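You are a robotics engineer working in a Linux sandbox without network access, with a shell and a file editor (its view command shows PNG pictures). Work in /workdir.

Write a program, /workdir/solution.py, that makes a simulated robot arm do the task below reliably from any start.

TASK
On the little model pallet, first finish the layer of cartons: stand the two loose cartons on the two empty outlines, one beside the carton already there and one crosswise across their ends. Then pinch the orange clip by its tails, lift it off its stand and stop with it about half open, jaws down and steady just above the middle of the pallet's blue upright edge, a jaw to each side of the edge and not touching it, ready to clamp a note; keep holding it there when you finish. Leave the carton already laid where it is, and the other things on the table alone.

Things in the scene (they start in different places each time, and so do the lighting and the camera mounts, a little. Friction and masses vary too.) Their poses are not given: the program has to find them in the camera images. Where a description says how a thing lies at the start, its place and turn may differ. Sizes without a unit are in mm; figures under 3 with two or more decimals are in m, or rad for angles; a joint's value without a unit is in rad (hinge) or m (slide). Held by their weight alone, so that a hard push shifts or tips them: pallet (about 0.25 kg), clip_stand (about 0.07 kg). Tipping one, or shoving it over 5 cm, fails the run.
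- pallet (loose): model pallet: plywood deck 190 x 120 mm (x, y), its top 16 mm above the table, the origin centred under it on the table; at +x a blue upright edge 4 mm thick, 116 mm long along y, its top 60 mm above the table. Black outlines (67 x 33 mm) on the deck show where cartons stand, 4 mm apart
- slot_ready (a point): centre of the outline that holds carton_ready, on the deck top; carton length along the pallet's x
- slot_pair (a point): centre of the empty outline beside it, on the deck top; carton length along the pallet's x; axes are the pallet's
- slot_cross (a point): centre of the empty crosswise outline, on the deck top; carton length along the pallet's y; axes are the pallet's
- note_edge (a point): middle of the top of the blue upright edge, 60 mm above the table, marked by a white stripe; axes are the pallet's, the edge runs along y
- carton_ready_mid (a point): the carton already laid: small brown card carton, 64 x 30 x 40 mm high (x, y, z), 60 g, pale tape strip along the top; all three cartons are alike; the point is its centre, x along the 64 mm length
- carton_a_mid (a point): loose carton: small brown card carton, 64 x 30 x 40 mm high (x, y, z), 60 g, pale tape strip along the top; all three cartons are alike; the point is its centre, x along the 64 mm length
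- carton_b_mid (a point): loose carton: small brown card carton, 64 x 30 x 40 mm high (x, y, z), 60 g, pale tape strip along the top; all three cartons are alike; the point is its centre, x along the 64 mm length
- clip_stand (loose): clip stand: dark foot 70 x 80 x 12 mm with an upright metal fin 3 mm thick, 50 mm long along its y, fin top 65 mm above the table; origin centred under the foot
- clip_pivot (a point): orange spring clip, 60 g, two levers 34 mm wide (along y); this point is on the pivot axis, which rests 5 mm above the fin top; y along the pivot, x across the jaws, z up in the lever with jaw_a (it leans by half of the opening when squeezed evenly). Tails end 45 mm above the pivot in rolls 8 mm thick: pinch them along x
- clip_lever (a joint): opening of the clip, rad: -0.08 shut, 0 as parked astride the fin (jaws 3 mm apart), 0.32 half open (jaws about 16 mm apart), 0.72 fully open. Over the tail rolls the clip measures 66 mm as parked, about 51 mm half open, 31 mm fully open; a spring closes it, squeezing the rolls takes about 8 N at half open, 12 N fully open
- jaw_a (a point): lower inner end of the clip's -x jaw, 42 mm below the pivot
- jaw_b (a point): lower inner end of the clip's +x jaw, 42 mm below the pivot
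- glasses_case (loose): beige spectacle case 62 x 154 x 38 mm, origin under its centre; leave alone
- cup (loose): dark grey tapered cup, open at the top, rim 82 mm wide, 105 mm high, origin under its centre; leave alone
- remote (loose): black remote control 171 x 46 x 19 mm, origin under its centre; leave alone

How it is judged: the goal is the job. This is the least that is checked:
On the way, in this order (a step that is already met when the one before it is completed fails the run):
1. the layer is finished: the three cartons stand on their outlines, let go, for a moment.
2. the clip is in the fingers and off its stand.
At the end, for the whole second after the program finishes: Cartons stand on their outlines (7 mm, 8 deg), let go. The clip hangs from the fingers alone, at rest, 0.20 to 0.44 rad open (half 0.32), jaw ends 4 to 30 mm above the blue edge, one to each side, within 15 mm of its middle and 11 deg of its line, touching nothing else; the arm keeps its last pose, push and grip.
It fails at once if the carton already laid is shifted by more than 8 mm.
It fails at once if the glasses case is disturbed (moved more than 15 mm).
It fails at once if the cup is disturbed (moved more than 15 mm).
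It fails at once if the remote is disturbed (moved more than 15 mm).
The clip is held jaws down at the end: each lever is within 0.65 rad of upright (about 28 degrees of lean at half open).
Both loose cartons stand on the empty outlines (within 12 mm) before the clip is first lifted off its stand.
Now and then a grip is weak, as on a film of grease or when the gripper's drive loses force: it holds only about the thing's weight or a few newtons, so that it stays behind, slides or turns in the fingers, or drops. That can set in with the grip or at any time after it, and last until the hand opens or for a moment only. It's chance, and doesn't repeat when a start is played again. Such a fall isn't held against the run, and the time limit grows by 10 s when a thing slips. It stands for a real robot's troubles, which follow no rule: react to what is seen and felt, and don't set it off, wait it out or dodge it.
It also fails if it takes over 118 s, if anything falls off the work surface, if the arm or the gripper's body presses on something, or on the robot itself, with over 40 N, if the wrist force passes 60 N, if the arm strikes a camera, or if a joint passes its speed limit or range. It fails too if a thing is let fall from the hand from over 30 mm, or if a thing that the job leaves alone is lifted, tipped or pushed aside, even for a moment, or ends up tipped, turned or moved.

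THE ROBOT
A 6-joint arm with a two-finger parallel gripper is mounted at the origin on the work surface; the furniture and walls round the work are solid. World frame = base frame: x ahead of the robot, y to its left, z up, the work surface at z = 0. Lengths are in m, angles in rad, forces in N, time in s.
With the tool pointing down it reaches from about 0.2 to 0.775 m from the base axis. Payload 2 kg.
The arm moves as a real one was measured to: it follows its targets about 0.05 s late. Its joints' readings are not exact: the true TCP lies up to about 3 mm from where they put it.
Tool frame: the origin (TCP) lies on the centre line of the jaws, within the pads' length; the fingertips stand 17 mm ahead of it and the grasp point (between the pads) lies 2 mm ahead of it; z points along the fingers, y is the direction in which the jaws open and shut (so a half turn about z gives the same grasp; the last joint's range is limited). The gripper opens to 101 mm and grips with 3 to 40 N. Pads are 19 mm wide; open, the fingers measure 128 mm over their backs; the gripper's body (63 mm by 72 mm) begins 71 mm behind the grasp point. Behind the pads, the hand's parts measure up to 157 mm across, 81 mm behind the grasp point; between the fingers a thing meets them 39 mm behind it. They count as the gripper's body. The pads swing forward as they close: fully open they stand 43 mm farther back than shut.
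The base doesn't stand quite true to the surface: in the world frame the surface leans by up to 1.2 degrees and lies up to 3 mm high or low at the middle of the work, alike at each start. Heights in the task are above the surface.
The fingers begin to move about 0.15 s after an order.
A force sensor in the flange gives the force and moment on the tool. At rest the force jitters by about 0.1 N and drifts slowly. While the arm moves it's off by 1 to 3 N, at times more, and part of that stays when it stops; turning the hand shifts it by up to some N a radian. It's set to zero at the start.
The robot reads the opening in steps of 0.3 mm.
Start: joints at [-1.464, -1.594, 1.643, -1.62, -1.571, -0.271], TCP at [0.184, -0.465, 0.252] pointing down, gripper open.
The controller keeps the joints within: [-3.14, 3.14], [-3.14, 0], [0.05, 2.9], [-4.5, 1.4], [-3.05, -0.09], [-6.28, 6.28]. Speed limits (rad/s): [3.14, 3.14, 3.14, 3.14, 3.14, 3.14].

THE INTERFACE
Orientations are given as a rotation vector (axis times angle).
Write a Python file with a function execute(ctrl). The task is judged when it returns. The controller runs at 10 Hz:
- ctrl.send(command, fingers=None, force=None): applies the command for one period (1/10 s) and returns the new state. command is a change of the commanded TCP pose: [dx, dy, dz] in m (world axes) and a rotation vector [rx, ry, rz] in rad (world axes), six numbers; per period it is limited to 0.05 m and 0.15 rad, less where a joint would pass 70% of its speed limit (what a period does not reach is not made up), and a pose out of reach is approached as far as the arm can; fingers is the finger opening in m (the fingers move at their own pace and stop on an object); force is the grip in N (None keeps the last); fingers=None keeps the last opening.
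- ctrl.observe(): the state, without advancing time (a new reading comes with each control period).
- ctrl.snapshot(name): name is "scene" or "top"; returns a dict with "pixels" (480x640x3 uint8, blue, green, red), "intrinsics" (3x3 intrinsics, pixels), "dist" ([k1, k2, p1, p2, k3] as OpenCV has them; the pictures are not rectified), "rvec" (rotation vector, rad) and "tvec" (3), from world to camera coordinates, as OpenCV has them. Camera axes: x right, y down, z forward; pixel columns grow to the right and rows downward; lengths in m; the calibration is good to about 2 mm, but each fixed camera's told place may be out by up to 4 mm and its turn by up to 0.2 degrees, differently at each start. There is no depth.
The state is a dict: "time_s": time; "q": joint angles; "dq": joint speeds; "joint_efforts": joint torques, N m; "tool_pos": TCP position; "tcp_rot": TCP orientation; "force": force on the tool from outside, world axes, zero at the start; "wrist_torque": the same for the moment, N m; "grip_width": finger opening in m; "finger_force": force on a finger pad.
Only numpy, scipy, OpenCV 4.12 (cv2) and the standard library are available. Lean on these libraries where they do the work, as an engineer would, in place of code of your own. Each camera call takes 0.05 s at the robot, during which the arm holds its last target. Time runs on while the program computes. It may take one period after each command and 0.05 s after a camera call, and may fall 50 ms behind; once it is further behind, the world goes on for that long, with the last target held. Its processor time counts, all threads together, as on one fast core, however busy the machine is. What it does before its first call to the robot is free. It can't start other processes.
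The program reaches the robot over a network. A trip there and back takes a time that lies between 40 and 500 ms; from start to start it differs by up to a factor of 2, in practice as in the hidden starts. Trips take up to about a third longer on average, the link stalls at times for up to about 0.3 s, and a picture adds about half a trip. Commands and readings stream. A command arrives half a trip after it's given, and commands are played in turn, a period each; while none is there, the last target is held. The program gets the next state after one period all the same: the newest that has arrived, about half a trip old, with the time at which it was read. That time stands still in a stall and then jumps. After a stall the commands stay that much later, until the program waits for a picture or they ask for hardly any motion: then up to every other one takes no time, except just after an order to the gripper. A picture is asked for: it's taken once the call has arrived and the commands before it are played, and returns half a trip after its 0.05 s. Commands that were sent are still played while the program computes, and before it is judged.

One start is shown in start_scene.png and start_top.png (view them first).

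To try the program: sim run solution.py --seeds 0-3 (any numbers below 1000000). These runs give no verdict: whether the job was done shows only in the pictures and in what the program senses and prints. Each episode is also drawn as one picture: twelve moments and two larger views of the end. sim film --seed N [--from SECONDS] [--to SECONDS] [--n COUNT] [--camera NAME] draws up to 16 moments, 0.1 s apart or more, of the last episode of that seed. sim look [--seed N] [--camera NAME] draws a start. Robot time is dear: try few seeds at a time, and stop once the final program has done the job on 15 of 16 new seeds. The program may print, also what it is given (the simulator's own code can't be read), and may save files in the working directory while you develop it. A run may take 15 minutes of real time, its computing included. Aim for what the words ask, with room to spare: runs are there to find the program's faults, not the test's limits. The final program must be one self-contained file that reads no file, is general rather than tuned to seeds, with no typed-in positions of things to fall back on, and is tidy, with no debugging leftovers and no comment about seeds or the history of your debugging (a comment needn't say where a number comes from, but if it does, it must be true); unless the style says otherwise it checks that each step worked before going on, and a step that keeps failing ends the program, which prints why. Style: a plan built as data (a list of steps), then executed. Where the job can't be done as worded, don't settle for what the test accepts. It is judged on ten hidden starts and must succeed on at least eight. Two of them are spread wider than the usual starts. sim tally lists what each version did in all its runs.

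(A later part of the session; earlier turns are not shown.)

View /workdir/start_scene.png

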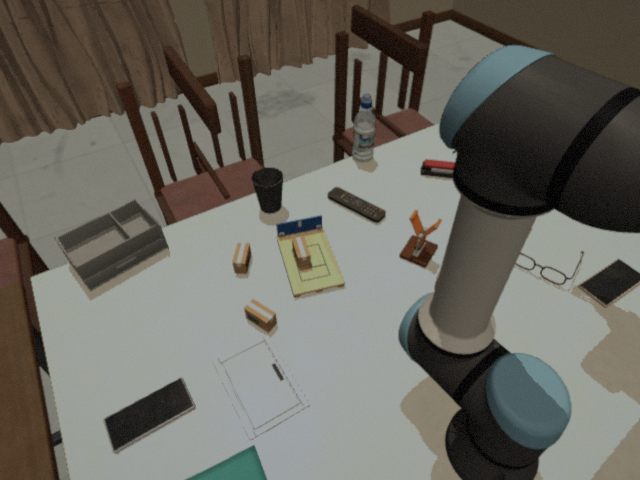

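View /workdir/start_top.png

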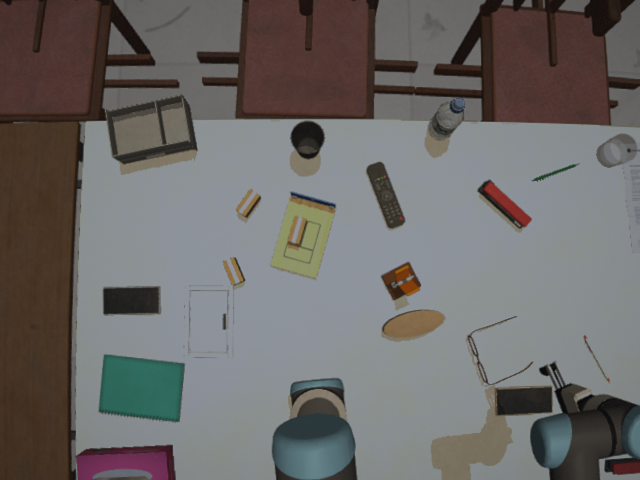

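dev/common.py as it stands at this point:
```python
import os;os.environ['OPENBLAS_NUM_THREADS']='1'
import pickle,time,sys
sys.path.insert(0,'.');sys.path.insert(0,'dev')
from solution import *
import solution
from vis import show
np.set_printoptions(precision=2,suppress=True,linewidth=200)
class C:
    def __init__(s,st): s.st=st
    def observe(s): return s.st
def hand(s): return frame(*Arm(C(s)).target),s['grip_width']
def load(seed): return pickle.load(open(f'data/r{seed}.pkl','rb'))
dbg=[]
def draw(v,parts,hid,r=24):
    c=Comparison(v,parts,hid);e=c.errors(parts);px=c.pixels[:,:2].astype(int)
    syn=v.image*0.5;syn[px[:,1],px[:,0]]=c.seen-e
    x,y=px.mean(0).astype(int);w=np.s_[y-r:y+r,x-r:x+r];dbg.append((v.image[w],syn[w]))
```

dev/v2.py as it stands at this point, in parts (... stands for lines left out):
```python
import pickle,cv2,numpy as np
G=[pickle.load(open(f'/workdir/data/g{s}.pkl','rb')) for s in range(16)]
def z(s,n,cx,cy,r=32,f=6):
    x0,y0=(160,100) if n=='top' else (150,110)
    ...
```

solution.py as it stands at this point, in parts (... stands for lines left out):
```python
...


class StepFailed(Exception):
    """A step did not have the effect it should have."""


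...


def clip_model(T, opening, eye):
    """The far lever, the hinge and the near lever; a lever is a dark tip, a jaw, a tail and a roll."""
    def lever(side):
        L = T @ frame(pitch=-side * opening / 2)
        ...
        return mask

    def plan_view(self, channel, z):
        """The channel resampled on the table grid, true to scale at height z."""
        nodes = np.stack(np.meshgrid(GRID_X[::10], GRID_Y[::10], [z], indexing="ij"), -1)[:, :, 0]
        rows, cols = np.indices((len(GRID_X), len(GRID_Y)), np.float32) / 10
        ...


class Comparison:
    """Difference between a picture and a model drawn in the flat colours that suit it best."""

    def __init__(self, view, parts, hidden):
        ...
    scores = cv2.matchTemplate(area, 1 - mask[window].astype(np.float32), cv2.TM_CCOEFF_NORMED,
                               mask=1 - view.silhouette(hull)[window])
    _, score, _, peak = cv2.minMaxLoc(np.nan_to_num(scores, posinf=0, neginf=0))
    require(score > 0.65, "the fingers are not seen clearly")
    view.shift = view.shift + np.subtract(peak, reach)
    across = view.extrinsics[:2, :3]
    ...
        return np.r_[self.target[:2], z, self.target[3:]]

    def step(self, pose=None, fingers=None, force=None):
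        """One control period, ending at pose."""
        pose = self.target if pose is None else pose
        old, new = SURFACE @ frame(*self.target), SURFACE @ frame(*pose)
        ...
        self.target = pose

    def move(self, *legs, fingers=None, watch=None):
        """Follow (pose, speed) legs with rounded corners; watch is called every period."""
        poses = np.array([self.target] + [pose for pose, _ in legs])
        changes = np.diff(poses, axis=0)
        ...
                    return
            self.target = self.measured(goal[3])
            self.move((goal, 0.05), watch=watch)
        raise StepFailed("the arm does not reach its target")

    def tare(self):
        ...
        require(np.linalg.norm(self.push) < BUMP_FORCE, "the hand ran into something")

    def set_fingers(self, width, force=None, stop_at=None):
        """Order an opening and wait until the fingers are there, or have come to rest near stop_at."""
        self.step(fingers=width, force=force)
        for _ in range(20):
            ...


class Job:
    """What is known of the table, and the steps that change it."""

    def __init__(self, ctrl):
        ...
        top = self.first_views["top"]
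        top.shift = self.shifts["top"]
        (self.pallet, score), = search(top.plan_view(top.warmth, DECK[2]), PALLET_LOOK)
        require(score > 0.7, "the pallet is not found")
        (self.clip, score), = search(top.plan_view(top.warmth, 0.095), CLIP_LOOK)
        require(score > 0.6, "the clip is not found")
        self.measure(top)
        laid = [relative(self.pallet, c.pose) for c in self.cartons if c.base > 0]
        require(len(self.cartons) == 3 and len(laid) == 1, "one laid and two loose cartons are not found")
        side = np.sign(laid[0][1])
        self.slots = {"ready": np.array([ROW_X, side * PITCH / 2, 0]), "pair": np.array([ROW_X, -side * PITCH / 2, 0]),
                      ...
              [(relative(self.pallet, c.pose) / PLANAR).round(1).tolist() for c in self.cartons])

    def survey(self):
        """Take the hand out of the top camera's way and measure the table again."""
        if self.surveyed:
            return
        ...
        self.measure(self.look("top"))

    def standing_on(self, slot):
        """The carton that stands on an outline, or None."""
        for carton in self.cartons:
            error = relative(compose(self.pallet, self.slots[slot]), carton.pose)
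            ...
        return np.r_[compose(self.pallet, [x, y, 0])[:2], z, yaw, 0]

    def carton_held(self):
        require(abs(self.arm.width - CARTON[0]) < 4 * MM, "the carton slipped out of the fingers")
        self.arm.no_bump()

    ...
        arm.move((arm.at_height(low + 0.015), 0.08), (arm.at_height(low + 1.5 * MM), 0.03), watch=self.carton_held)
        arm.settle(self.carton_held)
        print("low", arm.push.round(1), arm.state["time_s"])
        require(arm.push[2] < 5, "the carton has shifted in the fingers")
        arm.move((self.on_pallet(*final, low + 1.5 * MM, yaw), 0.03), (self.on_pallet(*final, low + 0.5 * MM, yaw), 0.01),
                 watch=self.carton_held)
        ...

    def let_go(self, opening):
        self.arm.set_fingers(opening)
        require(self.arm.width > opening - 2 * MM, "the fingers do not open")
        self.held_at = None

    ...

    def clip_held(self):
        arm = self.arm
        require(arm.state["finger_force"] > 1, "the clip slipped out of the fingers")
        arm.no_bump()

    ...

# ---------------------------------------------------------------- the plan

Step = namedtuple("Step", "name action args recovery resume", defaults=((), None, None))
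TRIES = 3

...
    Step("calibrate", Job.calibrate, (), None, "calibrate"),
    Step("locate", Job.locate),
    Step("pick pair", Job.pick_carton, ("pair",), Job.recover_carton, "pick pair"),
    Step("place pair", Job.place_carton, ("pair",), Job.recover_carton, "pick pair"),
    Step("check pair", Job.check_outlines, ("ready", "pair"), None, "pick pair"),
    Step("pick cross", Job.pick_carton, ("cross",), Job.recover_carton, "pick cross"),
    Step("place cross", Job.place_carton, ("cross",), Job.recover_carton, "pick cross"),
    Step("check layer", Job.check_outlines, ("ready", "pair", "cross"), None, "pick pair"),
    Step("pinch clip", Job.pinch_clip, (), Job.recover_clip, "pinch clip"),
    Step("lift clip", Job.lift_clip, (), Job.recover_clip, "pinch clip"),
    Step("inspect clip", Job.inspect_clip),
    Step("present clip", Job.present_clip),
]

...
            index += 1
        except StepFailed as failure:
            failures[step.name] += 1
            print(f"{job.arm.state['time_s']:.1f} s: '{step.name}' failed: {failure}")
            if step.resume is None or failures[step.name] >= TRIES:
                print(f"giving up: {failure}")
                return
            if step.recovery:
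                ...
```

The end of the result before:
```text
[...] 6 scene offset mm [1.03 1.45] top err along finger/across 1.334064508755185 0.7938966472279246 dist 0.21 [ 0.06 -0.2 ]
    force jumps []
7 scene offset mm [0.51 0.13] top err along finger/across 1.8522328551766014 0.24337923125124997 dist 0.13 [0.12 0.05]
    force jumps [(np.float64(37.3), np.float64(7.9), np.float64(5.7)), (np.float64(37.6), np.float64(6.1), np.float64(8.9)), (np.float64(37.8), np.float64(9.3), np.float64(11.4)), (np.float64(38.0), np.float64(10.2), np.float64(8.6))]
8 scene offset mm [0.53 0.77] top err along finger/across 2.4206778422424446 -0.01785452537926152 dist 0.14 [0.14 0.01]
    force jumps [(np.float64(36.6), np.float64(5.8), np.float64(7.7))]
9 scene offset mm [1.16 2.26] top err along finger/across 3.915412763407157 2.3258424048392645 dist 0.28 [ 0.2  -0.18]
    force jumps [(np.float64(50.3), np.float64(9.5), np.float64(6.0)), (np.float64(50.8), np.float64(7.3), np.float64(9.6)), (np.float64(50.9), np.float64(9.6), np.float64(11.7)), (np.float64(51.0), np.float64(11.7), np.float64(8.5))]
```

```bash
cd /workdir; cat > solution.py <<'E'
"""Finish the layer of cartons on the pallet, then hold the clip half open over the pallet's edge.

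Things are found by template matching in the top view and then measured by drawing box models of
them into the pictures.  The cameras are first aligned with the arm by looking at its fingers.
The job itself is the list PLAN at the end of the file.

All poses are in table axes (z = 0 on the work surface), in m and rad.  A planar pose is (x, y, yaw).
"""
from collections import Counter, namedtuple

import cv2
import numpy as np
from scipy.ndimage import uniform_filter1d
from scipy.optimize import least_squares
from scipy.spatial.transform import Rotation

cv2.setNumThreads(1)

MM, DEG = 0.001, np.pi / 180


class StepFailed(Exception):
    """A step did not have the effect it should have."""


def require(condition, reason):
    if not condition:
        raise StepFailed(reason)


# ---------------------------------------------------------------- geometry

def frame(x=0.0, y=0.0, z=0.0, yaw=0.0, pitch=0.0, roll=0.0):
    T = np.eye(4)
    T[:3, :3] = Rotation.from_euler("ZYX", [yaw, pitch, roll]).as_matrix()
    T[:3, 3] = x, y, z
    return T


def apply(T, points):
    return np.asarray(points) @ T[:3, :3].T + T[:3, 3]


def flat(pose, z=0.0):
    """Frame of a planar pose at height z."""
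    return frame(pose[0], pose[1], z, pose[2])


def compose(pose, local):
    """The planar pose `local`, given in the axes of `pose`, in table axes."""
    return np.r_[apply(flat(pose), [local[0], local[1], 0])[:2], pose[2] + local[2]]


def relative(pose, other):
    """The planar pose `other` in the axes of `pose`; a half turn counts as no turn."""
    xy = apply(np.linalg.inv(flat(pose)), [other[0], other[1], 0])[:2]
    return np.r_[xy, (other[2] - pose[2] + np.pi / 2) % np.pi - np.pi / 2]


def overlap(a, b):
    """Whether two rectangles, each (planar pose, size), overlap."""
    rects = [(tuple(pose[:2] / MM), (size[0] / MM, size[1] / MM), pose[2] / DEG) for pose, size in (a, b)]
    return cv2.rotatedRectangleIntersection(*rects)[0] != cv2.INTERSECT_NONE


# The work surface in the base frame, measured by touching it with the fingertips.
SURFACE = frame(z=-0.0077, pitch=-0.0127, roll=-0.0132)

CARTON = np.array([0.064, 0.030, 0.040])
TAPE_WIDTH = 0.011
DECK = np.array([0.190, 0.120, 0.016])
EDGE = np.array([0.004, 0.116, 0.044])
EDGE_TOP = 0.060
# The pallet's layout in its own axes, measured in pictures of it.
EDGE_X, ROW_X, CROSS_X, ROW_PITCH = 0.091, 0.004, -0.047, 0.034

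FIN_TOP = 0.065
PARKED_PIVOT = 0.070
CLIP_WIDTH = 0.034
JAW_LENGTH = 0.042
ROLL = np.array([0.029, 0.045])  # centre of a tail roll from the pivot, as parked: outward, up
ROLL_THICKNESS = 0.008
HALF_OPEN = 0.32

PAD = np.array([0.0125, 0.019, 0.030])


def tip_reach(width):
    """How far the fingertips stand ahead of the TCP; the pads swing as if on 55 mm links."""
    def ahead(w):
        return np.sqrt(0.055 ** 2 - (w / 2 + 0.0032) ** 2)
    return 0.017 - ahead(0.0) + ahead(width)


def roll_centre(opening):
    c, s = np.cos(opening / 2), np.sin(opening / 2)
    return np.array([[c, -s], [s, c]]) @ ROLL


def clip_span(opening):
    """Size of the clip over its tail rolls."""
    return 2 * roll_centre(opening)[0] + ROLL_THICKNESS


def clip_opening(span):
    return 2 * (np.arctan2(*ROLL) - np.arcsin((span - ROLL_THICKNESS) / 2 / np.hypot(*ROLL)))


def tcp_over_pivot(span):
    """Height of the TCP above the pivot of a clip whose rolls are in the middle of the pads."""
    return roll_centre(clip_opening(span))[1] - PAD[2] / 2 + tip_reach(span)


def held_clip(hand, width, seat):
    """Frame and opening of a clip that sits in the fingers (y, z, lean, swing) off its ideal seat."""
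    y, z, lean, swing = seat
    opening = clip_opening((width - ROLL_THICKNESS) / np.cos(lean) + ROLL_THICKNESS)
    rolls = hand @ frame(0, y, z + PAD[2] / 2 - tip_reach(width), roll=swing) @ frame(pitch=lean)
    return rolls @ frame(z=-roll_centre(opening)[1]), opening


def between_jaws(hand, width, seat):
    """The point midway between the jaw ends of a held clip."""
    T, opening = held_clip(hand, width, seat)
    return apply(T, [0, 0, -JAW_LENGTH * np.cos(opening / 2)])


# ---------------------------------------------------------------- models
# A model is a list of convex parts, farthest first; a part is an array of four-cornered faces.

CORNERS = np.array([[x, y, z] for x in (-.5, .5) for y in (-.5, .5) for z in (-.5, .5)])
FACES = np.array([[4, 6, 7, 5], [0, 1, 3, 2], [2, 3, 7, 6], [0, 4, 5, 1], [1, 5, 7, 3], [0, 2, 6, 4]])
ENDS_AND_TOP, TOP = [0, 1, 4], [4]


def box(T, size, centre=(0, 0, 0)):
    return apply(T, CORNERS * size + centre)[FACES]


def carton_model(pose, base):
    T = flat(pose, base + CARTON[2] / 2)
    tape = box(T, (CARTON[0], TAPE_WIDTH, 0.008), (0, 0, CARTON[2] / 2 - 0.004))
    return [box(T, CARTON), tape[ENDS_AND_TOP]]


def pallet_model(pose, cartons, eye):
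    T = flat(pose)
    front, back, line = ROW_X + 0.0335, CROSS_X - 0.0165, 0.0012
    lines = [box(T, (line, 0.067, 0), (x, 0, DECK[2]))[TOP] for x in (front, ROW_X - 0.034, back)]
    lines += [box(T, (front - back, line, 0), ((front + back) / 2, y, DECK[2]))[TOP] for y in (-0.0335, 0.0335)]
    parts = [box(T, DECK, (0, 0, DECK[2] / 2)), np.concatenate(lines),
             box(T, EDGE, (EDGE_X, 0, EDGE_TOP - EDGE[2] / 2))]
    for carton in sorted(cartons, key=lambda c: -np.linalg.norm(c[:2] - eye[:2])):
        parts += carton_model(carton, DECK[2])
    return parts


def clip_model(T, opening, eye):
    """The far lever, the hinge and the near lever; a lever is a dark tip, a jaw, a tail and a roll."""
    def lever(side):
        L = T @ frame(pitch=-side * opening / 2)
        root, jaw, tail = np.array([[0.005, 0, 0], [0.0042, 0, -0.037], [0.0305, 0, ROLL[1]]]) * (side, 1, 1)
        plates = [box(L @ frame(*(root + end) / 2, pitch=np.arctan((end - root)[0] / end[2])),
                      (0.003, CLIP_WIDTH, np.linalg.norm(end - root))) for end in (jaw, tail)]
        tip = box(L, (0.003, CLIP_WIDTH, 0.006), (side * 0.003, 0, 0.003 - JAW_LENGTH))
        return [tip, *plates, box(L, (0.007, CLIP_WIDTH, 0.007), (side * ROLL[0], 0, ROLL[1]))]
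    near = np.copysign(1, (eye - T[:3, 3]) @ T[:3, 0])
    return lever(-near) + [box(T, (0.008, CLIP_WIDTH, 0.008))] + lever(near)


ORANGE_PARTS = [False, True, True, True, False, False, True, True, True]


def stand_model(T):
    return [box(T, (0.070, 0.080, 0.012), (0, 0, 0.006)), box(T, (0.012, 0.052, 0.004), (0, 0, 0.014)),
            box(T, (0.003, 0.050, 0.053), (0, 0, FIN_TOP - 0.0265))]


def pad_models(hand, width, eye):
    """The far and the near finger pad, which look a millimetre smaller at the rim than they are."""
    near = np.copysign(1, (eye - hand[:3, 3]) @ hand[:3, 0])
    return [box(hand, PAD - (0, 2 * MM, 2 * MM), (side * (width + PAD[0]) / 2, 0, PAD[2] / 2 - tip_reach(width)))
            for side in (-near, near)]


def hand_hull(hand, width):
    """Boxes round the hand behind its pads; their pixels are left out of a fit."""
    tips = -tip_reach(width)
    links = [box(hand, (0.034, 0.024, 0.050), (side * (width / 2 + 0.017), 0, tips + 0.049)) for side in (-1, 1)]
    return links + [box(hand, (width + 0.02, 0.024, 0.04), (0, 0, tips + 0.052)),
                    box(hand, (0.076, 0.050, 0.150), (0, 0, 0.125))]


# ---------------------------------------------------------------- vision

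CELL = 0.0025
GRID_X = 0.20 + CELL * np.arange(251)
GRID_Y = -0.52 + CELL * np.arange(431)
PLANAR = [MM, MM, DEG]


class View:
    """One picture, balanced so that the table is white; shift is the camera's correction in pixels."""

    def __init__(self, shot, shift):
        self.intrinsics, self.distortion, self.shift = shot["intrinsics"], shot["dist"], shift
        from_base = np.eye(4)
        from_base[:3] = np.c_[cv2.Rodrigues(shot["rvec"])[0], shot["tvec"]]
        self.extrinsics = from_base @ SURFACE
        self.eye = np.linalg.inv(self.extrinsics)[:3, 3]
        pixels = shot["pixels"].astype(np.float32)
        white = np.percentile(pixels[140:400:4, 120:440:4], 65, axis=(0, 1))
        self.image = pixels / white.astype(np.float32)
        blue, green, red = cv2.split(self.image)
        self.light = (blue + green + red) / 3
        self.warmth = (red - blue) / (self.light + 0.1)
        self.orange = np.clip(np.minimum(red - blue, 4 * (green - blue)), 0, None) / (self.light + 0.25)

    def project(self, points):
        points = np.asarray(points, float)
        local = apply(self.extrinsics, points.reshape(-1, 3))
        uv = cv2.projectPoints(local, np.zeros(3), np.zeros(3), self.intrinsics, self.distortion)[0]
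        return uv.reshape(points.shape[:-1] + (2,)) + self.shift

    def pixels_per_metre(self, point):
        """Derivative of the projection with respect to x and y."""
        return (self.project(point + MM * np.eye(3)[:2]) - self.project(point)).T / MM

    def sample(self, channel, points):
        return cv2.remap(channel, self.project(points).astype(np.float32), None, cv2.INTER_LINEAR)

    def plan_view(self, channel, z):
        """The channel resampled on the table grid, true to scale at height z."""
        nodes = np.stack(np.meshgrid(GRID_X[::10], GRID_Y[::10], [z], indexing="ij"), -1)[:, :, 0]
        rows, cols = np.indices((len(GRID_X), len(GRID_Y)), np.float32) / 10
        uv = cv2.remap(self.project(nodes).astype(np.float32), cols, rows, cv2.INTER_LINEAR,
                       borderMode=cv2.BORDER_REPLICATE)
        return cv2.remap(channel, uv, None, cv2.INTER_LINEAR)

    def silhouette(self, parts):
        mask = np.zeros(self.light.shape, np.uint8)
        for part in parts:
            hull = cv2.convexHull(np.round(self.project(part).reshape(-1, 2) * 16).astype(np.int32))
            cv2.fillConvexPoly(mask, hull, 1, shift=4)
        return mask

    def facing(self, parts):
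        """For each part, which of its faces are turned to the camera."""
        normals = [np.cross(p[:, 1] - p[:, 0], p[:, 2] - p[:, 1]) for p in parts]
        return [np.sum(n * (self.eye - p[:, 0]), axis=1) > 0 for n, p in zip(normals, parts)]

    def coverage(self, parts, facing, pixels):
        """Share of each pixel (column, row, 1) taken by each face, and the share left to the background."""
        uv = self.project(np.concatenate([p[f] for p, f in zip(parts, facing)]))
        edges = np.roll(uv, -1, axis=1) - uv
        normals = edges[..., ::-1] * (1, -1) / (np.linalg.norm(edges, axis=-1, keepdims=True) + 1e-9)
        lines = np.dstack([normals, -np.sum(normals * uv, axis=-1)]).astype(np.float32)
        inside = np.tanh(lines @ pixels.T / 0.76) / 2
        cover = np.maximum(inside[:, 0] + inside[:, 2], 0) * np.maximum(inside[:, 1] + inside[:, 3], 0)
        free = np.ones(len(pixels), np.float32)
        for faces in np.split(cover, np.cumsum([f.sum() for f in facing])[:-1])[::-1]:
            total = faces.sum(axis=0)
            faces *= free / np.maximum(total, 1)
            free = free * (1 - np.minimum(total, 1))
        return cover, free


class Comparison:
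    """Difference between a picture and a model drawn in the flat colours that suit it best."""

    def __init__(self, view, parts, hidden):
        self.view, self.facing = view, view.facing(parts)
        mask = view.silhouette(parts)
        x, y, w, h = cv2.boundingRect(mask)
        require(w > 0, "a thing lies outside the picture")
        x0, y0 = max(x - 8, 0), max(y - 8, 0)
        window = np.s_[y0:y + h + 8, x0:x + w + 8]
        image, clear = view.image[window], view.silhouette(hidden)[window] == 0
        distance = cv2.distanceTransform(1 - mask[window], cv2.DIST_L2, 3)
        outside = ((distance > 1.2) & clear).astype(np.float32)[..., None]
        spread = cv2.GaussianBlur(np.dstack([image * outside, outside]), (0, 0), 1.0) + 1e-4
        used = (distance < 2.5) & clear
        rows, cols = np.nonzero(used)
        self.pixels = np.c_[cols + x0, rows + y0, np.ones(len(rows))].astype(np.float32)
        self.seen, self.background = image[used], (spread[..., :3] / spread[..., 3:])[used]
        self.weights = np.ones(len(rows), np.float32)
        for _ in range(2):  # shadows and labels count for less
            self.weights = 1 / (1 + np.sum(self.errors(parts) ** 2, axis=1) / 0.2 ** 2)

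    def errors(self, parts):
        cover, free = self.view.coverage(parts, self.facing, self.pixels)
        target, weighted = self.seen - free[:, None] * self.background, cover * self.weights
        ridge, grey = 0.05, 0.5
        colours = np.linalg.solve(weighted @ cover.T + ridge * np.eye(len(cover)), weighted @ target + ridge * grey)
        return target - cover.T @ colours

    def residuals(self, parts):
        return (self.errors(parts) * np.sqrt(self.weights)[:, None]).ravel()


def minimise(residuals, size):
    """A few least-squares steps from zero, for unknowns counted in millimetres and degrees."""
    origin = np.full(size, 10.0)  # least_squares sizes its steps by the distance from zero
    result = least_squares(lambda v: residuals(v - origin), origin, diff_step=0.01, max_nfev=5, xtol=2e-3, ftol=1e-3)
    return result.x - origin


def fit(scenes, guess, units, stiffness=0.0, rounds=4):
    """Parameters at which, for each (view, model, hidden parts), the model looks like the picture.

    stiffness pulls each parameter towards zero.
    """
    params, units = np.array(guess, float), np.array(units)
    for _ in range(rounds):
        pairs = [(Comparison(view, model(params), hidden), model) for view, model, hidden in scenes]

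        def residuals(v):
            p = params + v * units
            return np.concatenate([c.residuals(model(p)) for c, model in pairs] + [0.05 * v, stiffness * p / units])
        params = params + minimise(residuals, len(params)) * units
    return params


def make_templates(patches, turn, count):
    """Turned copies of a pattern of (half length, half width, x offset, value) patches, the largest first."""
    cells = 2 * int(np.hypot(*patches[0][:2]) / CELL + 1) + 1
    x, y = (np.indices((3 * cells, 3 * cells)) - (3 * cells - 1) / 2) * CELL / 3
    templates = []
    for yaw in np.linspace(0, turn, count, endpoint=False):
        u, v = x * np.cos(yaw) + y * np.sin(yaw), y * np.cos(yaw) - x * np.sin(yaw)
        fine = np.zeros(x.shape + (2,), np.float32)
        for length, width, offset, value in patches:
            fine[(abs(u - offset) < length) & (abs(v) < width)] = value, 1
        values, mask = cv2.split(cv2.resize(fine, (cells, cells), interpolation=cv2.INTER_AREA))
        values -= mask * values.sum() / mask.sum()
        templates.append((yaw, values / np.sqrt(np.sum(values ** 2) * mask.sum()), mask / mask.sum()))
    return templates


PALLET_LOOK = make_templates([(0.108, 0.070, 0, 0), (0.095, 0.060, 0, 1), (0.005, 0.058, 0.095, -1)], 2 * np.pi, 48)
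CARTON_LOOK = make_templates([(0.032, 0.015, 0, 1), (0.032, TAPE_WIDTH / 2, 0, 0)], np.pi, 18)
CLIP_LOOK = make_templates([(0.042, 0.026, 0, 0.2), (0.033, 0.017, 0, 1), (0.004, 0.017, 0, 0)], np.pi, 18)


def search(plan, templates, count=1, faint=0.05):
    """Best matches in a plan view, as (planar pose, correlation); contrast below `faint` scores low."""
    scores = []
    for _, values, mask in templates:
        mean, square = cv2.split(cv2.filter2D(np.dstack([plan, plan ** 2]), -1, mask))
        scores.append(cv2.filter2D(plan, -1, values) / np.sqrt(np.maximum(square - mean ** 2, 0) + faint ** 2))
    best, turn = np.max(scores, axis=0), np.argmax(scores, axis=0)
    matches = []
    for _ in range(count):
        _, score, _, (j, i) = cv2.minMaxLoc(best)
        yaw = templates[turn[i, j]][0]
        matches.append((np.array([GRID_X[i], GRID_Y[j], yaw]), score))
        cv2.ellipse(best, ((j, i), (0.048 / CELL, 0.090 / CELL), -yaw / DEG), -1, -1)
    return matches


def shows_tape(view, pose):
    """Whether a pale strip between two brown ones runs along the top of a carton standing at pose."""
    along = np.linspace(-0.025, 0.025, 9)
    strips = apply(flat(pose, CARTON[2]), [[(x, y, 0) for x in along] for y in (0, -0.0105, 0.0105)])
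    warmth, light = (np.median(view.sample(channel, strips), axis=1) for channel in (view.warmth, view.light))
    return warmth[1:].min() - warmth[0] > 0.15 and light[0] > 1.08 * light[1:].max()


def finger_shift(view, hand, width):
    """The camera correction that puts the pads where the arm's joints say they are."""
    pads, hull = pad_models(hand, width, view.eye), hand_hull(hand, width)
    mask, reach = view.silhouette(pads), 9
    x, y, w, h = cv2.boundingRect(mask)
    window = np.s_[y - 3:y + h + 3, x - 3:x + w + 3]
    area = np.log(view.light[y - 3 - reach:y + h + 3 + reach, x - 3 - reach:x + w + 3 + reach] + 0.08)
    scores = cv2.matchTemplate(area, 1 - mask[window].astype(np.float32), cv2.TM_CCOEFF_NORMED,
                               mask=1 - view.silhouette(hull)[window])
    _, score, _, peak = cv2.minMaxLoc(np.nan_to_num(scores, posinf=0, neginf=0))
    require(score > 0.68, "the fingers are not seen clearly")
    view.shift = view.shift + np.subtract(peak, reach)
    across = view.extrinsics[:2, :3]
    offset = fit([(view, lambda p: [pad + p @ across for pad in pads], hull)], [0, 0], [MM, MM])
    centre = np.mean(pads, axis=(0, 1, 2))
    return view.shift + view.project(centre + offset @ across) - view.project(centre)


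class ClipSighting:
    """A picture of the clip; layers(p) gives the parts behind it, its own and those in front of it."""

    def __init__(self, view, layers, size, hidden=()):
        self.view, self.layers, self.hidden = view, layers, hidden
        x, y = view.project(np.mean(layers(np.zeros(size))[1], axis=(0, 1, 2))).astype(int)
        rows, cols = np.mgrid[y - 34:y + 33, x - 30:x + 31]
        self.pixels = np.c_[cols.ravel(), rows.ravel(), np.ones(rows.size)].astype(np.float32)
        self.clear = view.silhouette(hidden)[rows, cols] == 0
        orange = cv2.GaussianBlur(view.orange, (0, 0), 0.5)[rows, cols]
        self.orange = np.clip((orange / max(np.percentile(orange, 98), 0.45) - 0.45) / 0.25, 0, 1)

    def model(self, p):
        return sum(self.layers(p), [])

    def orange_error(self, p, blur):
        behind, clip, front = self.layers(p)
        parts, is_orange = behind + clip + front, [False] * len(behind) + ORANGE_PARTS + [False] * len(front)
        facing = self.view.facing(parts)
        cover, _ = self.view.coverage(parts, facing, self.pixels)
        drawn = cover[np.repeat(is_orange, [f.sum() for f in facing])].sum(axis=0).reshape(self.orange.shape)
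        return cv2.GaussianBlur((drawn - self.orange) * self.clear, (0, 0), blur).ravel()


def fit_clip(sightings, units, stiffness):
    """Fit the clip's blurred orange shape, then its edges; also returns how ill the shape agrees."""
    units, stiffness, p = np.array(units), np.array(stiffness), np.zeros(len(units))
    for blur in (5, 2):
        def residuals(v):
            errors = [s.orange_error(p + v * units, blur) for s in sightings]
            return np.concatenate(errors + [2 * stiffness * (p / units + v) / blur])
        p = p + minimise(residuals, len(p)) * units
    p = fit([(s.view, s.model, s.hidden) for s in sightings], p, units, stiffness, rounds=2)
    return p, max(np.sum(s.orange_error(p, 1.5) ** 2) / (np.sum(s.orange * s.clear) + 1) for s in sightings)


# ---------------------------------------------------------------- arm

PERIOD = 0.1
TURN_SPEED = 1.1
BUMP_FORCE = 12.0
HAND_TO_TOOL = np.array([[0, -1, 0], [-1, 0, 0], [0, 0, -1]], float)


def upright(xy, z, yaw):
    """Pose of the hand with its fingers straight down."""
    return np.array([xy[0], xy[1], z, yaw, 0, 0])


def raised(pose, height):
    return pose + (0, 0, height, 0, 0, 0)


class Arm:
    """Moves the hand, posed as (x, y, z, yaw, pitch, roll) of the TCP; x pinches and z points to the wrist."""

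    def __init__(self, ctrl):
        self.ctrl = ctrl
        self.state = ctrl.observe()
        self.target = self.measured(near_yaw=np.pi / 2)
        self.rest_force = self.state["force"]

    @property
    def width(self):
        return self.state["grip_width"]

    @property
    def push(self):
        """Change of the wrist force since the last tare."""
        return self.state["force"] - self.rest_force

    def tare(self):
        self.rest_force = self.state["force"]

    def no_bump(self):
        require(np.linalg.norm(self.push) < BUMP_FORCE, "the hand or its load met something")

    def measured(self, near_yaw):
        turn = SURFACE[:3, :3].T @ Rotation.from_rotvec(self.state["tcp_rot"]).as_matrix() @ HAND_TO_TOOL.T
        yaw, pitch, roll = Rotation.from_matrix(turn).as_euler("ZYX")
        return np.r_[apply(np.linalg.inv(SURFACE), self.state["tool_pos"]), np.unwrap([near_yaw, yaw])[1], pitch, roll]

    def nearest_yaw(self, yaw):
        """The yaw, give or take half turns, that is quickest to reach within the last joint's range."""
        options = yaw % np.pi + np.pi * np.arange(-2, 3)
        options = options[abs(options - np.pi / 2) < 4.0]
        return options[np.argmin(abs(options - self.target[3]))]

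    def at_height(self, z):
        return raised(self.target, z - self.target[2])

    def step(self, pose=None, fingers=None, force=None):
        """One control period, ending at pose."""
        pose = self.target if pose is None else pose
        old, new = SURFACE @ frame(*self.target), SURFACE @ frame(*pose)
        turn = Rotation.from_matrix(new[:3, :3] @ old[:3, :3].T).as_rotvec()
        self.state = self.ctrl.send(np.r_[new[:3, 3] - old[:3, 3], turn], fingers=fingers, force=force)
        self.target = pose

    def move(self, *legs, fingers=None, watch=lambda: None):
        """Follow (pose, speed) legs with rounded corners; watch is called every period."""
        poses = np.array([self.target] + [pose for pose, _ in legs])
        changes = np.diff(poses, axis=0)
        durations = np.maximum(np.linalg.norm(changes[:, :3], axis=1) / [speed for _, speed in legs],
                               np.linalg.norm(changes[:, 3:], axis=1) / TURN_SPEED)
        knots = np.r_[0, np.cumsum(durations + 1e-6)]
        times = np.arange(-PERIOD, knots[-1] + 3 * PERIOD, PERIOD)
        path = np.column_stack([np.interp(times, knots, column) for column in poses.T])
        for _ in range(2):
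            path = uniform_filter1d(path, 3, axis=0, mode="nearest")
        for pose in path:
            self.step(pose, fingers)
            fingers = None
            watch()

    def settle(self, watch=lambda: None):
        """Wait until the hand is reported at rest on its target, making up for motion that was cut short."""
        goal = self.target
        for _ in range(2):
            for _ in range(20):
                self.step()
                watch()
                error = abs(self.measured(goal[3]) - goal)
                if error[:3].max() < 0.7 * MM and error[3:].max() < 0.3 * DEG and abs(self.state["dq"]).max() < 0.03:
                    return
            self.target = self.measured(goal[3])
            self.move((goal, 0.05), watch=watch)
        raise StepFailed("the arm does not reach its target")

    def set_fingers(self, width, force=None, stop_at=None):
        """Order an opening and wait until the fingers are there, or have come to rest near stop_at."""
        self.step(fingers=width, force=force)
        for _ in range(20):
            before = self.state
            self.step()
            still = self.state["time_s"] > before["time_s"] and self.width == before["grip_width"]
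            if abs(self.width - width) < MM or (stop_at and still and abs(self.width - stop_at) < 3 * MM):
                return

    def open(self, width):
        self.set_fingers(width)
        require(self.width > width - 2 * MM, "the fingers do not open")


# ---------------------------------------------------------------- the job

CLEAR_OF_TOP = (0.29, 0.05, 0.19)    # hand places that leave the work in sight of the cameras
CLEAR_OF_BOTH = (0.16, -0.60, 0.26)
HOVER = 0.13                         # TCP height for travel with an empty hand
CARTON_CARRY = 0.064                 # height of a carried carton's underside
CLIP_CARRY = 0.115                   # height of a carried clip's jaw ends
LANE_X, LANE_MOUTH = -0.070, 0.090   # cartons travel across the pallet's free end
STAND_OFF = 0.012                    # a carton is lowered this far out from its outline
CLIP_REST_X = 0.062                  # bare deck between the cartons and the edge
JAW_GAP = 0.015                      # jaw ends above the edge at the finish
CARTON_FORCE, CLIP_FORCE = 10, 25
PARKED_SPAN, HALF_SPAN = clip_span(0), clip_span(HALF_OPEN)
SLOT_ORDER = ["ready", "pair", "cross"]

Carton = namedtuple("Carton", "pose base")
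Grip = namedtuple("Grip", "span height")  # size between the pads, TCP above the carton's underside


class Job:
    """What is known of the table, and the steps that change it."""

    def __init__(self, ctrl):
        self.ctrl, self.arm = ctrl, Arm(ctrl)
        self.shifts = {"top": np.zeros(2), "scene": np.zeros(2)}
        self.first_views, self.spots = {}, []
        self.pallet = self.stand = self.clip = None
        self.cartons, self.slots = [], {}
        self.surveyed = False   # nothing has been touched since the table was last measured
        self.grip = None        # of the carton in the hand
        self.released_at = None
        self.has_clip, self.seat = False, np.zeros(4)

    def say(self, text):
        print(f"{self.arm.state['time_s']:5.1f} s  {text}")

    def on_pallet(self, x, y, z, yaw):
        """Upright hand pose over a point given in the pallet's axes."""
        return upright(compose(self.pallet, [x, y, 0]), z, yaw)

    # ---- looking

    def look(self, camera):
        self.arm.step()
        view = View(self.ctrl.snapshot(camera), self.shifts[camera])
        self.arm.state = self.ctrl.observe()
        return view

    def locate(self):
        """Find everything, before the arm is over it."""
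        self.first_views = {camera: self.look(camera) for camera in self.shifts}
        top = self.first_views["top"]
        (self.pallet, score), = search(top.plan_view(top.warmth, DECK[2]), PALLET_LOOK)
        require(score > 0.68, "the pallet is not found")
        (self.stand, score), = search(top.plan_view(top.orange, 0.095), CLIP_LOOK, faint=0.25)
        require(score > 0.35, "the clip is not found")
        self.measure(top)
        laid = [relative(self.pallet, c.pose) for c in self.cartons if c.base > 0]
        require(len(self.cartons) == 3 and len(laid) == 1, "one laid and two loose cartons are not found")
        y = np.copysign(ROW_PITCH / 2, laid[0][1])
        self.slots = {"ready": (ROW_X, y, 0), "pair": (ROW_X, -y, 0), "cross": (CROSS_X, 0, np.pi / 2)}
        self.spots = self.calibration_spots()

    def measure(self, top):
        """Update the clip, the pallet and every upright carton from a clear top view."""
        def parked(p):
            return stand_model(flat(p)) + clip_model(flat(p) @ frame(0, p[3], PARKED_PIVOT), 0, top.eye)
        p = fit([(top, parked, ())], np.r_[self.stand, 0], PLANAR + [MM])
        self.stand, self.clip = p[:3], upright(compose(p[:3], [0, p[3], 0]), PARKED_PIVOT, p[2])

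        on_deck, self.cartons = [], []
        for pose, score in search(top.plan_view(abs(top.warmth), CARTON[2]), CARTON_LOOK, 7):
            if score < 0.68 or np.linalg.norm(pose[:2] - self.stand[:2]) < 0.05 or not shows_tape(top, pose):
                continue
            if np.all(abs(relative(self.pallet, pose)[:2]) < DECK[:2] / 2 + 0.005):
                pose[:2] += (top.eye[:2] - pose[:2]) * DECK[2] / top.eye[2]
                on_deck.append(pose)
            else:
                self.cartons.append(Carton(fit([(top, lambda p: carton_model(p, 0), ())], pose, PLANAR), 0.0))
        p = fit([(top, lambda p: pallet_model(p[:3], p[3:].reshape(-1, 3), top.eye), ())],
                np.concatenate([self.pallet] + on_deck), PLANAR * (1 + len(on_deck)))
        self.pallet = p[:3]
        self.cartons += [Carton(pose, DECK[2]) for pose in p[3:].reshape(-1, 3)]
        self.surveyed = True

    def calibration_spots(self):
        """Tilted hand poses that show the pads to both cameras: near the pallet, against a light backdrop."""
        poses, costs = [], []
        darkness = [(v, cv2.blur((v.light < 0.5).astype(np.float32), (19, 19))) for v in self.first_views.values()]
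        for x in np.arange(0.42, 0.59, 0.02):
            for y in self.pallet[1] + np.arange(-0.04, 0.13, 0.02):
                ray = np.array([x, y]) - self.first_views["scene"].eye[:2]
                poses.append(np.array([x, y, 0.15, np.arctan2(ray[1], ray[0]) + np.pi / 2, 0, 0.75]))
                pads = apply(frame(*poses[-1]), [[(-0.03, 0, 0), (0.03, 0, 0)]])
                costs.append(np.linalg.norm(self.pallet[:2] - (x, y))
                             + sum(view.sample(dark, pads).sum() for view, dark in darkness))
        return [poses[i] for i in np.argsort(costs)[::6]]

    def calibrate(self):
        """Make what the cameras see agree with where the arm goes."""
        arm = self.arm
        arm.move((self.spots.pop(0), 0.35), fingers=0.05)
        arm.settle()
        shifts = {camera: finger_shift(self.look(camera), frame(*arm.target), arm.width) for camera in self.shifts}
        self.shifts["scene"] = shifts["scene"]
        top = self.first_views["top"]
        self.correct_top(top, np.linalg.solve(top.pixels_per_metre(np.r_[self.pallet[:2], 0]), shifts["top"] - top.shift))

    def correct_top(self, top, error):
        """Take out an (x, y) error of the top camera and measure its picture again."""
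        top.shift = self.shifts["top"] = top.shift + top.pixels_per_metre(np.r_[self.pallet[:2], 0]) @ error
        self.pallet, self.stand = self.pallet - (*error, 0), self.stand - (*error, 0)
        self.measure(top)
        self.say(f"top camera corrected by {np.round(error / MM, 1)} mm")

    def survey(self):
        """Take the hand out of the top camera's way and measure the table again."""
        if self.surveyed:
            return
        arm = self.arm
        above = arm.at_height(max(arm.target[2], HOVER))
        arm.move((above, 0.15), (np.r_[CLEAR_OF_TOP, above[3:]], 0.3))
        top = self.look("top")
        self.measure(top)
        released, self.released_at = self.released_at, None
        if released is None:
            return
        # The pads centre a carton between them, so any offset seen along that axis is the camera's.
        for carton in self.cartons:
            along, across, _ = relative(released, carton.pose)
            if np.hypot(along, across) < 8 * MM:
                self.correct_top(top, 0.8 * along * flat(released)[:2, 0])
                break

    # ---- cartons

    def slot_error(self, slot, carton):
        return relative(compose(self.pallet, self.slots[slot]), carton.pose)

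    def standing_on(self, slot, strict):
        """The carton that stands on an outline, or None."""
        distance, turn = (4.5 * MM, 4.5 * DEG) if strict else (6.5 * MM, 7 * DEG)
        for carton in self.cartons:
            error = self.slot_error(slot, carton)
            if np.linalg.norm(error[:2]) < distance and abs(error[2]) < turn:
                return carton
        return None

    def find_grip(self, carton):
        """Hand yaw and grip with room for the fingers: by the ends if possible, else by the sides."""
        obstacles = [(c.pose, CARTON) for c in self.cartons if c is not carton]
        obstacles += [(compose(self.pallet, [EDGE_X, 0, 0]), EDGE), (self.stand, (0.070, 0.080))]
        for turn, span in ((0, CARTON[0]), (np.pi / 2, CARTON[1])):
            hand = compose(carton.pose, [0, 0, turn])
            fingers = [(compose(hand, [side * (span / 2 + 0.012), 0, 0]), (0.024, 0.023)) for side in (-1, 1)]
            if not any(overlap(finger, obstacle) for finger in fingers for obstacle in obstacles):
                beside_deck = carton.base == 0 and any(overlap(finger, (self.pallet, DECK)) for finger in fingers)
                return hand[2], Grip(span, (0.020 if beside_deck else 0.014) + tip_reach(span))
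        raise StepFailed("there is no room for the fingers round the carton")

    def carton_held(self):
        require(abs(self.arm.width - self.grip.span) < 4 * MM, "the carton slipped out of the fingers")
        self.arm.no_bump()

    def pick_carton(self, slot):
        if self.standing_on(slot, strict=True):
            return
        arm = self.arm
        placed = [self.standing_on(name, strict=False) for name in SLOT_ORDER[:SLOT_ORDER.index(slot)]]
        require(all(placed), "a carton that was laid has left its outline")
        require(len(self.cartons) >= 3, "a carton no longer stands upright, or is out of sight")
        lane = compose(self.pallet, [LANE_X, 0, 0])[:2]
        carton = min((c for c in self.cartons if not any(c is other for other in placed)),
                     key=lambda c: (c.base == 0, np.linalg.norm(c.pose[:2] - lane)))
        yaw, grip = self.find_grip(carton)
        grasp = upright(carton.pose, carton.base + grip.height, arm.nearest_yaw(yaw))
        self.surveyed = False
        arm.tare()
        arm.move((raised(grasp, HOVER - grasp[2]), 0.3), (raised(grasp, 0.035), 0.15), (grasp, 0.07),
                 fingers=grip.span + 0.016, watch=arm.no_bump)
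        arm.settle(arm.no_bump)
        self.grip = grip
        arm.set_fingers(grip.span - 0.010, CARTON_FORCE, stop_at=grip.span)
        self.carton_held()
        arm.move((arm.at_height(CARTON_CARRY + grip.height), 0.12), watch=self.carton_held)

    def place_carton(self, slot):
        """Carry the carton round the laid ones, lower it clear of them, then bring it up to them.

        A carton held by its sides is only set down in the lane, to be picked up again by its ends.
        """
        if self.grip is None:
            return
        arm, (x, y, turn) = self.arm, self.slots[slot]
        outward = np.array([0, np.sign(y)] if slot == "pair" else [-1, 0])
        aside, final = (x, y) + outward * STAND_OFF, (x, y) + outward * 0.5 * MM
        if self.grip.span != CARTON[0]:
            aside, final, turn = (LANE_X, 0), (LANE_X, 0), 0
        start = relative(self.pallet, arm.target[[0, 1, 3]])
        route = [aside]
        if np.linalg.norm(start[:2] - aside) > 0.03:
            route.insert(0, (LANE_X, aside[1]))
        if abs(start[1]) > LANE_MOUTH and start[0] > LANE_X:
            route.insert(0, (LANE_X, np.copysign(LANE_MOUTH, start[1])))
        yaw, high, low = arm.nearest_yaw(self.pallet[2] + turn), arm.target[2], DECK[2] + self.grip.height
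        arm.move(*[(self.on_pallet(*point, high, yaw), 0.2) for point in route], watch=self.carton_held)
        arm.tare()
        arm.move((arm.at_height(low + 0.015), 0.08), (arm.at_height(low + 2 * MM), 0.03), watch=self.carton_held)
        arm.settle(self.carton_held)
        require(arm.push[2] < 5, "the carton has shifted in the fingers")
        arm.move((self.on_pallet(*final, low + 2 * MM, yaw), 0.03), (self.on_pallet(*final, low + 0.7 * MM, yaw), 0.01),
                 watch=self.carton_held)
        arm.open(self.grip.span + 0.012)
        self.grip, self.released_at = None, arm.target[[0, 1, 3]]

    def check_layer(self, slot):
        """The carton just laid, and those laid before it, stand on their outlines."""
        self.survey()
        for name in SLOT_ORDER[:SLOT_ORDER.index(slot) + 1]:
            carton = self.standing_on(name, strict=name == slot)
            require(carton, f"no carton stands squarely on the {name} outline")
            self.say(f"{name} carton is off its outline by {np.round(self.slot_error(name, carton) / PLANAR, 1)} (mm, mm, deg)")

    def recover_carton(self):
        """Set down what is still held, and look where everything is."""
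        arm = self.arm
        if self.grip:
            def airborne():
                return abs(arm.width - self.grip.span) < 4 * MM and arm.push[2] < 4
            while airborne() and arm.target[2] > self.grip.height:
                arm.step(raised(arm.target, -MM))
            arm.open(self.grip.span + 0.012)
            self.grip = None
        self.survey()

    # ---- clip

    def clip_forces_fingers(self):
        return self.arm.width > HALF_SPAN + 4 * MM

    def clip_held(self):
        require(not self.clip_forces_fingers(), "the fingers are too weak to keep the clip open")
        require(self.arm.state["finger_force"] > 1, "the clip slipped out of the fingers")
        self.arm.no_bump()

    def squeeze_clip(self):
        """Close on the tails slowly, drawing back as the rolls rise and the pads swing forward."""
        arm = self.arm
        start, back = arm.target, np.r_[frame(*arm.target)[:3, 2], 0, 0, 0]
        spans = np.r_[[PARKED_SPAN + 4 * MM] * 2, np.linspace(PARKED_SPAN + 4 * MM, HALF_SPAN, 12), HALF_SPAN]
        for order, span in zip(spans[1:], np.minimum(spans, PARKED_SPAN)):
            rise = tcp_over_pivot(span) - tcp_over_pivot(PARKED_SPAN)
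            arm.step(start + back * rise, fingers=order, force=CLIP_FORCE)
        self.has_clip, self.seat = True, np.zeros(4)
        arm.set_fingers(HALF_SPAN)
        self.clip_held()

    def pinch_clip(self):
        if self.has_clip:
            return
        arm = self.arm
        yaw = arm.nearest_yaw(self.clip[3])
        tcp = apply(frame(*self.clip), [0, 0, tcp_over_pivot(PARKED_SPAN)])
        grasp = np.r_[tcp, yaw, 0, self.clip[5] * np.cos(yaw - self.clip[3])]
        self.surveyed = False
        arm.tare()
        arm.move((raised(grasp, 0.07), 0.3), (raised(grasp, 0.03), 0.12), (grasp, 0.06),
                 fingers=PARKED_SPAN + 0.018, watch=arm.no_bump)
        arm.settle(arm.no_bump)
        self.squeeze_clip()

    def lift_clip(self):
        height = CLIP_CARRY + JAW_LENGTH + tcp_over_pivot(HALF_SPAN)
        self.arm.move((self.arm.at_height(height), 0.1), watch=self.clip_held)

    def see_seat(self, expected, stiffness):
        """Measure with the scene camera how the clip sits in the fingers."""
        view = self.look("scene")
        self.clip_held()
        hand, width = frame(*self.arm.target), self.arm.width

        def layers(p):  # p is the change of seat and the camera's error along the pinching axis
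            seen = hand @ frame(x=p[4])
            far, near = pad_models(seen, width, view.eye)
            return [far], clip_model(*held_clip(seen, width, expected + p[:4]), view.eye), [near]
        p, misfit = fit_clip([ClipSighting(view, layers, 5, hand_hull(hand, width))], [MM, MM, DEG, DEG, MM], stiffness)
        self.say(f"seat {np.round(p / [MM, MM, DEG, DEG, MM], 1)} {misfit:.3f}")
        require(misfit < 0.4, "the clip is not seen hanging from the fingers")
        return expected + p[:4]

    def inspect_clip(self):
        """High over the edge, turn the clip's profile to the scene camera to see how it hangs."""
        arm = self.arm
        ray = compose(self.pallet, [EDGE_X, 0, 0])[:2] - self.first_views["scene"].eye[:2]
        yaw = arm.nearest_yaw(np.arctan2(ray[1], ray[0]) + np.pi / 2 - 0.25)
        arm.move((self.on_pallet(EDGE_X, 0, arm.target[2], yaw), 0.2), watch=self.clip_held)
        self.seat = self.see_seat(np.zeros(4), [0.2, 0.03, 0.02, 0.1, 0.15])

    def present_clip(self):
        """Bring the jaws astride the edge, allowing for how the clip hangs, and check that they are."""
        arm = self.arm
        edge = flat(compose(self.pallet, [EDGE_X, 0, 0]), EDGE_TOP)
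        tilt = np.where(abs(self.seat[2:]) > 8 * DEG, -self.seat[2:], 0)
        pose = np.r_[0, 0, 0, arm.nearest_yaw(self.pallet[2]), tilt]
        pose[:3] = apply(edge, [0, 0, JAW_GAP]) - between_jaws(frame(*pose), arm.width, self.seat)
        arm.move((raised(pose, CLIP_CARRY - EDGE_TOP - JAW_GAP), 0.1), (pose, 0.08), watch=self.clip_held)
        seat = self.see_seat(self.seat, [0.15, 0.05, 0.25, 0.15, 0.15])
        arm.settle(self.clip_held)
        x, y, z = jaws = apply(np.linalg.inv(edge), between_jaws(frame(*pose), arm.width, seat))
        self.say(f"jaws at {np.round(jaws / MM, 1)} mm from the edge's middle, "
                 f"{held_clip(frame(*pose), arm.width, seat)[1]:.2f} rad open")
        require(abs(x) < 4 * MM and abs(y) < 9 * MM and abs(z - JAW_GAP) < 7 * MM, "the jaws are not astride the edge")

    def recover_clip(self):
        """Keep a clip that is still well held; else let go of it where it can stand, to pinch it anew."""
        arm = self.arm
        tcp = arm.measured(arm.target[3])
        jaws = tcp[2] - tcp_over_pivot(PARKED_SPAN) - JAW_LENGTH
        on_fin = np.linalg.norm(tcp[:2] - self.clip[:2]) < 0.03 and jaws < FIN_TOP
        arm.settle()
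        if self.has_clip and self.clip_forces_fingers():
            if not on_fin:
                self.pinch_on_deck()
                return
            arm.move((arm.at_height(self.clip[2] + tcp_over_pivot(PARKED_SPAN)), 0.05))
            arm.settle()
        elif self.has_clip and arm.state["finger_force"] > 1:
            return
        self.has_clip = False
        arm.open(PARKED_SPAN + 0.018)
        self.survey_clip()

    def pinch_on_deck(self):
        """Stand the shut clip on its jaws, caged between the opened fingers, and squeeze it again."""
        arm = self.arm
        rest = self.on_pallet(CLIP_REST_X, 0, DECK[2] + JAW_LENGTH + tcp_over_pivot(PARKED_SPAN),
                              arm.nearest_yaw(self.pallet[2]))
        high = raised(rest, CLIP_CARRY - DECK[2])
        arm.move((arm.at_height(high[2]), 0.1), fingers=PARKED_SPAN)
        arm.move((high, 0.2))
        arm.move((raised(rest, 0.02), 0.1), (raised(rest, -2 * MM), 0.03))
        arm.settle()
        arm.open(PARKED_SPAN + 0.011)
        arm.step(rest)
        self.squeeze_clip()

    def survey_clip(self):
        """With both cameras, measure a clip that may have been left high or askew on its stand."""
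        arm = self.arm
        above = arm.at_height(CLEAR_OF_BOTH[2] - 0.04)
        arm.move((above, 0.15), (upright(CLEAR_OF_BOTH, CLEAR_OF_BOTH[2], above[3]), 0.3))

        def poses(p):  # p is the stand's displacement, then the clip's y, z and swing on it
            stand = self.stand + p[:3]
            return stand, np.r_[compose(stand, [0, p[3], 0])[:2], PARKED_PIVOT + p[4], stand[2], 0, p[5]]

        def sighting(view):
            def layers(p):
                stand, clip = poses(p)
                return stand_model(flat(stand)), clip_model(frame(*clip), 0, view.eye), []
            return ClipSighting(view, layers, 6)
        p, misfit = fit_clip([sighting(self.look(camera)) for camera in self.shifts],
                             PLANAR + [MM, MM, DEG], [0.05, 0.05, 0.05, 0.05, 0.02, 0.1])
        self.say(f"parked {np.round(p / (PLANAR + [MM, MM, DEG]), 1)} {misfit:.3f}")
        require(misfit < 0.4, "the clip has fallen and is no longer on its stand")
        self.stand, self.clip = poses(p)


# ---------------------------------------------------------------- the plan

# After a failure the recovery, if there is one, is run and the plan goes on at `resume`.
# Steps whose work is already done return at once.
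Step = namedtuple("Step", "name action args recovery resume")
TRIES = 4

PLAN = [
    Step("locate", Job.locate, (), None, "locate"),
    Step("calibrate", Job.calibrate, (), None, "calibrate"),
    Step("pick pair", Job.pick_carton, ("pair",), Job.recover_carton, "pick pair"),
    Step("place pair", Job.place_carton, ("pair",), Job.recover_carton, "pick pair"),
    Step("check pair", Job.check_layer, ("pair",), None, "pick pair"),
    Step("pick cross", Job.pick_carton, ("cross",), Job.recover_carton, "pick cross"),
    Step("place cross", Job.place_carton, ("cross",), Job.recover_carton, "pick cross"),
    Step("check layer", Job.check_layer, ("cross",), None, "pick cross"),
    Step("pinch clip", Job.pinch_clip, (), Job.recover_clip, "pinch clip"),
    Step("lift clip", Job.lift_clip, (), Job.recover_clip, "pinch clip"),
    Step("inspect clip", Job.inspect_clip, (), Job.recover_clip, "pinch clip"),
    Step("present clip", Job.present_clip, (), Job.recover_clip, "pinch clip"),
]


def execute(ctrl):
    job, failures, index = Job(ctrl), Counter(), 0
    names = [step.name for step in PLAN]
    try:
        while index < len(PLAN):
            step = PLAN[index]
            try:
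                step.action(job, *step.args)
                index += 1
            except StepFailed as failure:
                job.say(f"'{step.name}' failed: {failure}")
                failures[step.name] += 1
                require(failures[step.name] < TRIES, f"'{step.name}' failed {TRIES} times")
                if step.recovery:
                    step.recovery(job)
                index = names.index(step.resume)
    except StepFailed as failure:
        job.say(f"giving up: {failure}")
    else:
        job.say("the job is done")
E
cat > dev/t9.py <<'E'
from common import *
class S(C):
    def __init__(s,g): s.g=g; s.st=g['state']
    def send(s,*a,**k): return s.st
    def snapshot(s,n): return s.g[n][0]
G=[pickle.load(open(f'data/g{s}.pkl','rb')) for s in range(16)]
import copy
g=copy.deepcopy(G[4]);g['top'][0]['pixels']=cv2.imread('start_top.png');g['scene'][0]['pixels']=cv2.imread('start_scene.png');G.append(g)
for i,g in enumerate(G):
    j=Job(S(g));t=time.time();j.locate();t=time.time()-t;top=j.first_views['top']
    m=search(top.plan_view(top.orange,.095),CLIP_LOOK,4,faint=.25)
    oth=[s for p,s in m if np.linalg.norm(p[:2]-j.stand[:2])>.07]
    print(i,round(t,1),'clip',round(m[0][1],2),np.round(oth[:1],2),j.clip[:4]/[MM,MM,1,DEG],'spot',j.spots[0][:2],j.pallet[:2],[j.find_grip(c)[1].span for c in j.cartons if c.base==0],
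      'orange98',[round(float(np.percentile(v.orange[tuple(np.s_[k-30:k+30] for k in v.project(j.clip[:3]).astype(int)[::-1])],98)),2) for v in j.first_views.values()])
E
python3 dev/t9.py
```

```text
0 1.9 clip 0.68 [] [ 565.16 -295.88    0.07   -1.86] spot [0.5  0.08] [0.58 0.12] [np.float64(0.064), np.float64(0.064)] orange98 [1.05, 0.64]
1 2.1 clip 0.69 [] [ 601.55 -266.19    0.07    7.85] spot [ 0.48 -0.02] [ 0.61 -0.02] [np.float64(0.064), np.float64(0.064)] orange98 [1.04, 0.73]
2 2.5 clip 0.73 [0.31] [ 522.03 -288.65    0.07   21.44] spot [0.48 0.04] [0.58 0.04] [np.float64(0.064), np.float64(0.064)] orange98 [1.1, 0.73]
3 2.4 clip 0.62 [] [ 519.06 -266.43    0.07  136.58] spot [ 0.48 -0.04] [ 0.56 -0.06] [np.float64(0.064), np.float64(0.064)] orange98 [1.04, 0.78]
4 1.9 clip 0.73 [] [ 513.42 -321.37    0.07   -1.45] spot [0.56 0.05] [0.53 0.07] [np.float64(0.064), np.float64(0.064)] orange98 [1.15, 0.7]
5 2.0 clip 0.63 [0.4] [ 490.74 -364.66    0.07  139.85] spot [0.52 0.01] [0.62 0.01] [np.float64(0.064), np.float64(0.064)] orange98 [1.16, 0.79]
6 2.6 clip 0.68 [0.32] [ 549.86 -177.78    0.07   36.9 ] spot [0.52 0.  ] [ 0.61 -0.02] [np.float64(0.064), np.float64(0.064)] orange98 [0.71, 0.59]
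7 2.1 clip 0.68 [0.35] [ 563.05 -172.09    0.07  167.08] spot [0.58 0.04] [0.57 0.08] [np.float64(0.064), np.float64(0.064)] orange98 [1.11, 0.61]
8 2.4 clip 0.69 [0.42] [ 458.44 -366.2     0.07  171.47] spot [0.52 0.05] [0.62 0.07] [np.float64(0.064), np.float64(0.064)] orange98 [1.23, 0.11]
9 2.3 clip 0.62 [0.33] [ 546.81 -176.29    0.07  146.01] spot [0.52 0.02] [ 0.63 -0.  ] [np.float64(0.064), np.float64(0.064)] orange98 [1.09, 0.79]
10 2.2 clip 0.65 [] [ 486.9  -334.96    0.07  164.47] spot [ 0.46 -0.06] [ 0.57 -0.06] [np.float64(0.064), np.float64(0.064)] orange98 [0.94, 0.65]
11 2.0 clip 0.7 [] [ 546.27 -293.65    0.07   13.64] spot [0.56 0.01] [ 0.47 -0.11] [np.float64(0.064), np.float64(0.064)] orange98 [1.13, 0.73]
12 2.7 clip 0.64 [0.34] [ 629.75 -176.59    0.07    0.14] spot [ 0.42 -0.06] [ 0.47 -0.02] [np.float64(0.064), np.float64(0.064)] orange98 [1.09, 0.78]
13 2.1 clip 0.63 [0.26] [ 543.65 -172.24    0.07   17.04] spot [0.54 0.02] [ 0.48 -0.02] [np.float64(0.064), np.float64(0.064)] orange98 [0.68, 0.76]
14 2.0 clip 0.74 [] [ 610.47 -172.19    0.07   43.31] spot [0.44 0.06] [0.51 0.06] [np.float64(0.064), np.float64(0.064)] orange98 [1.07, 0.48]
15 2.0 clip 0.54 [0.34] [ 561.68 -152.23    0.07    2.01] spot [0.52 0.03] [0.61 0.03] [np.float64(0.064), np.float64(0.064)] orange98 [0.68, 0.84]
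16 1.7 clip 0.72 [0.37] [ 443.45 -183.4     0.07   25.22] spot [0.56 0.06] [0.56 0.06] [np.float64(0.064), np.float64(0.064)] orange98 [1.18, 0.85]
```

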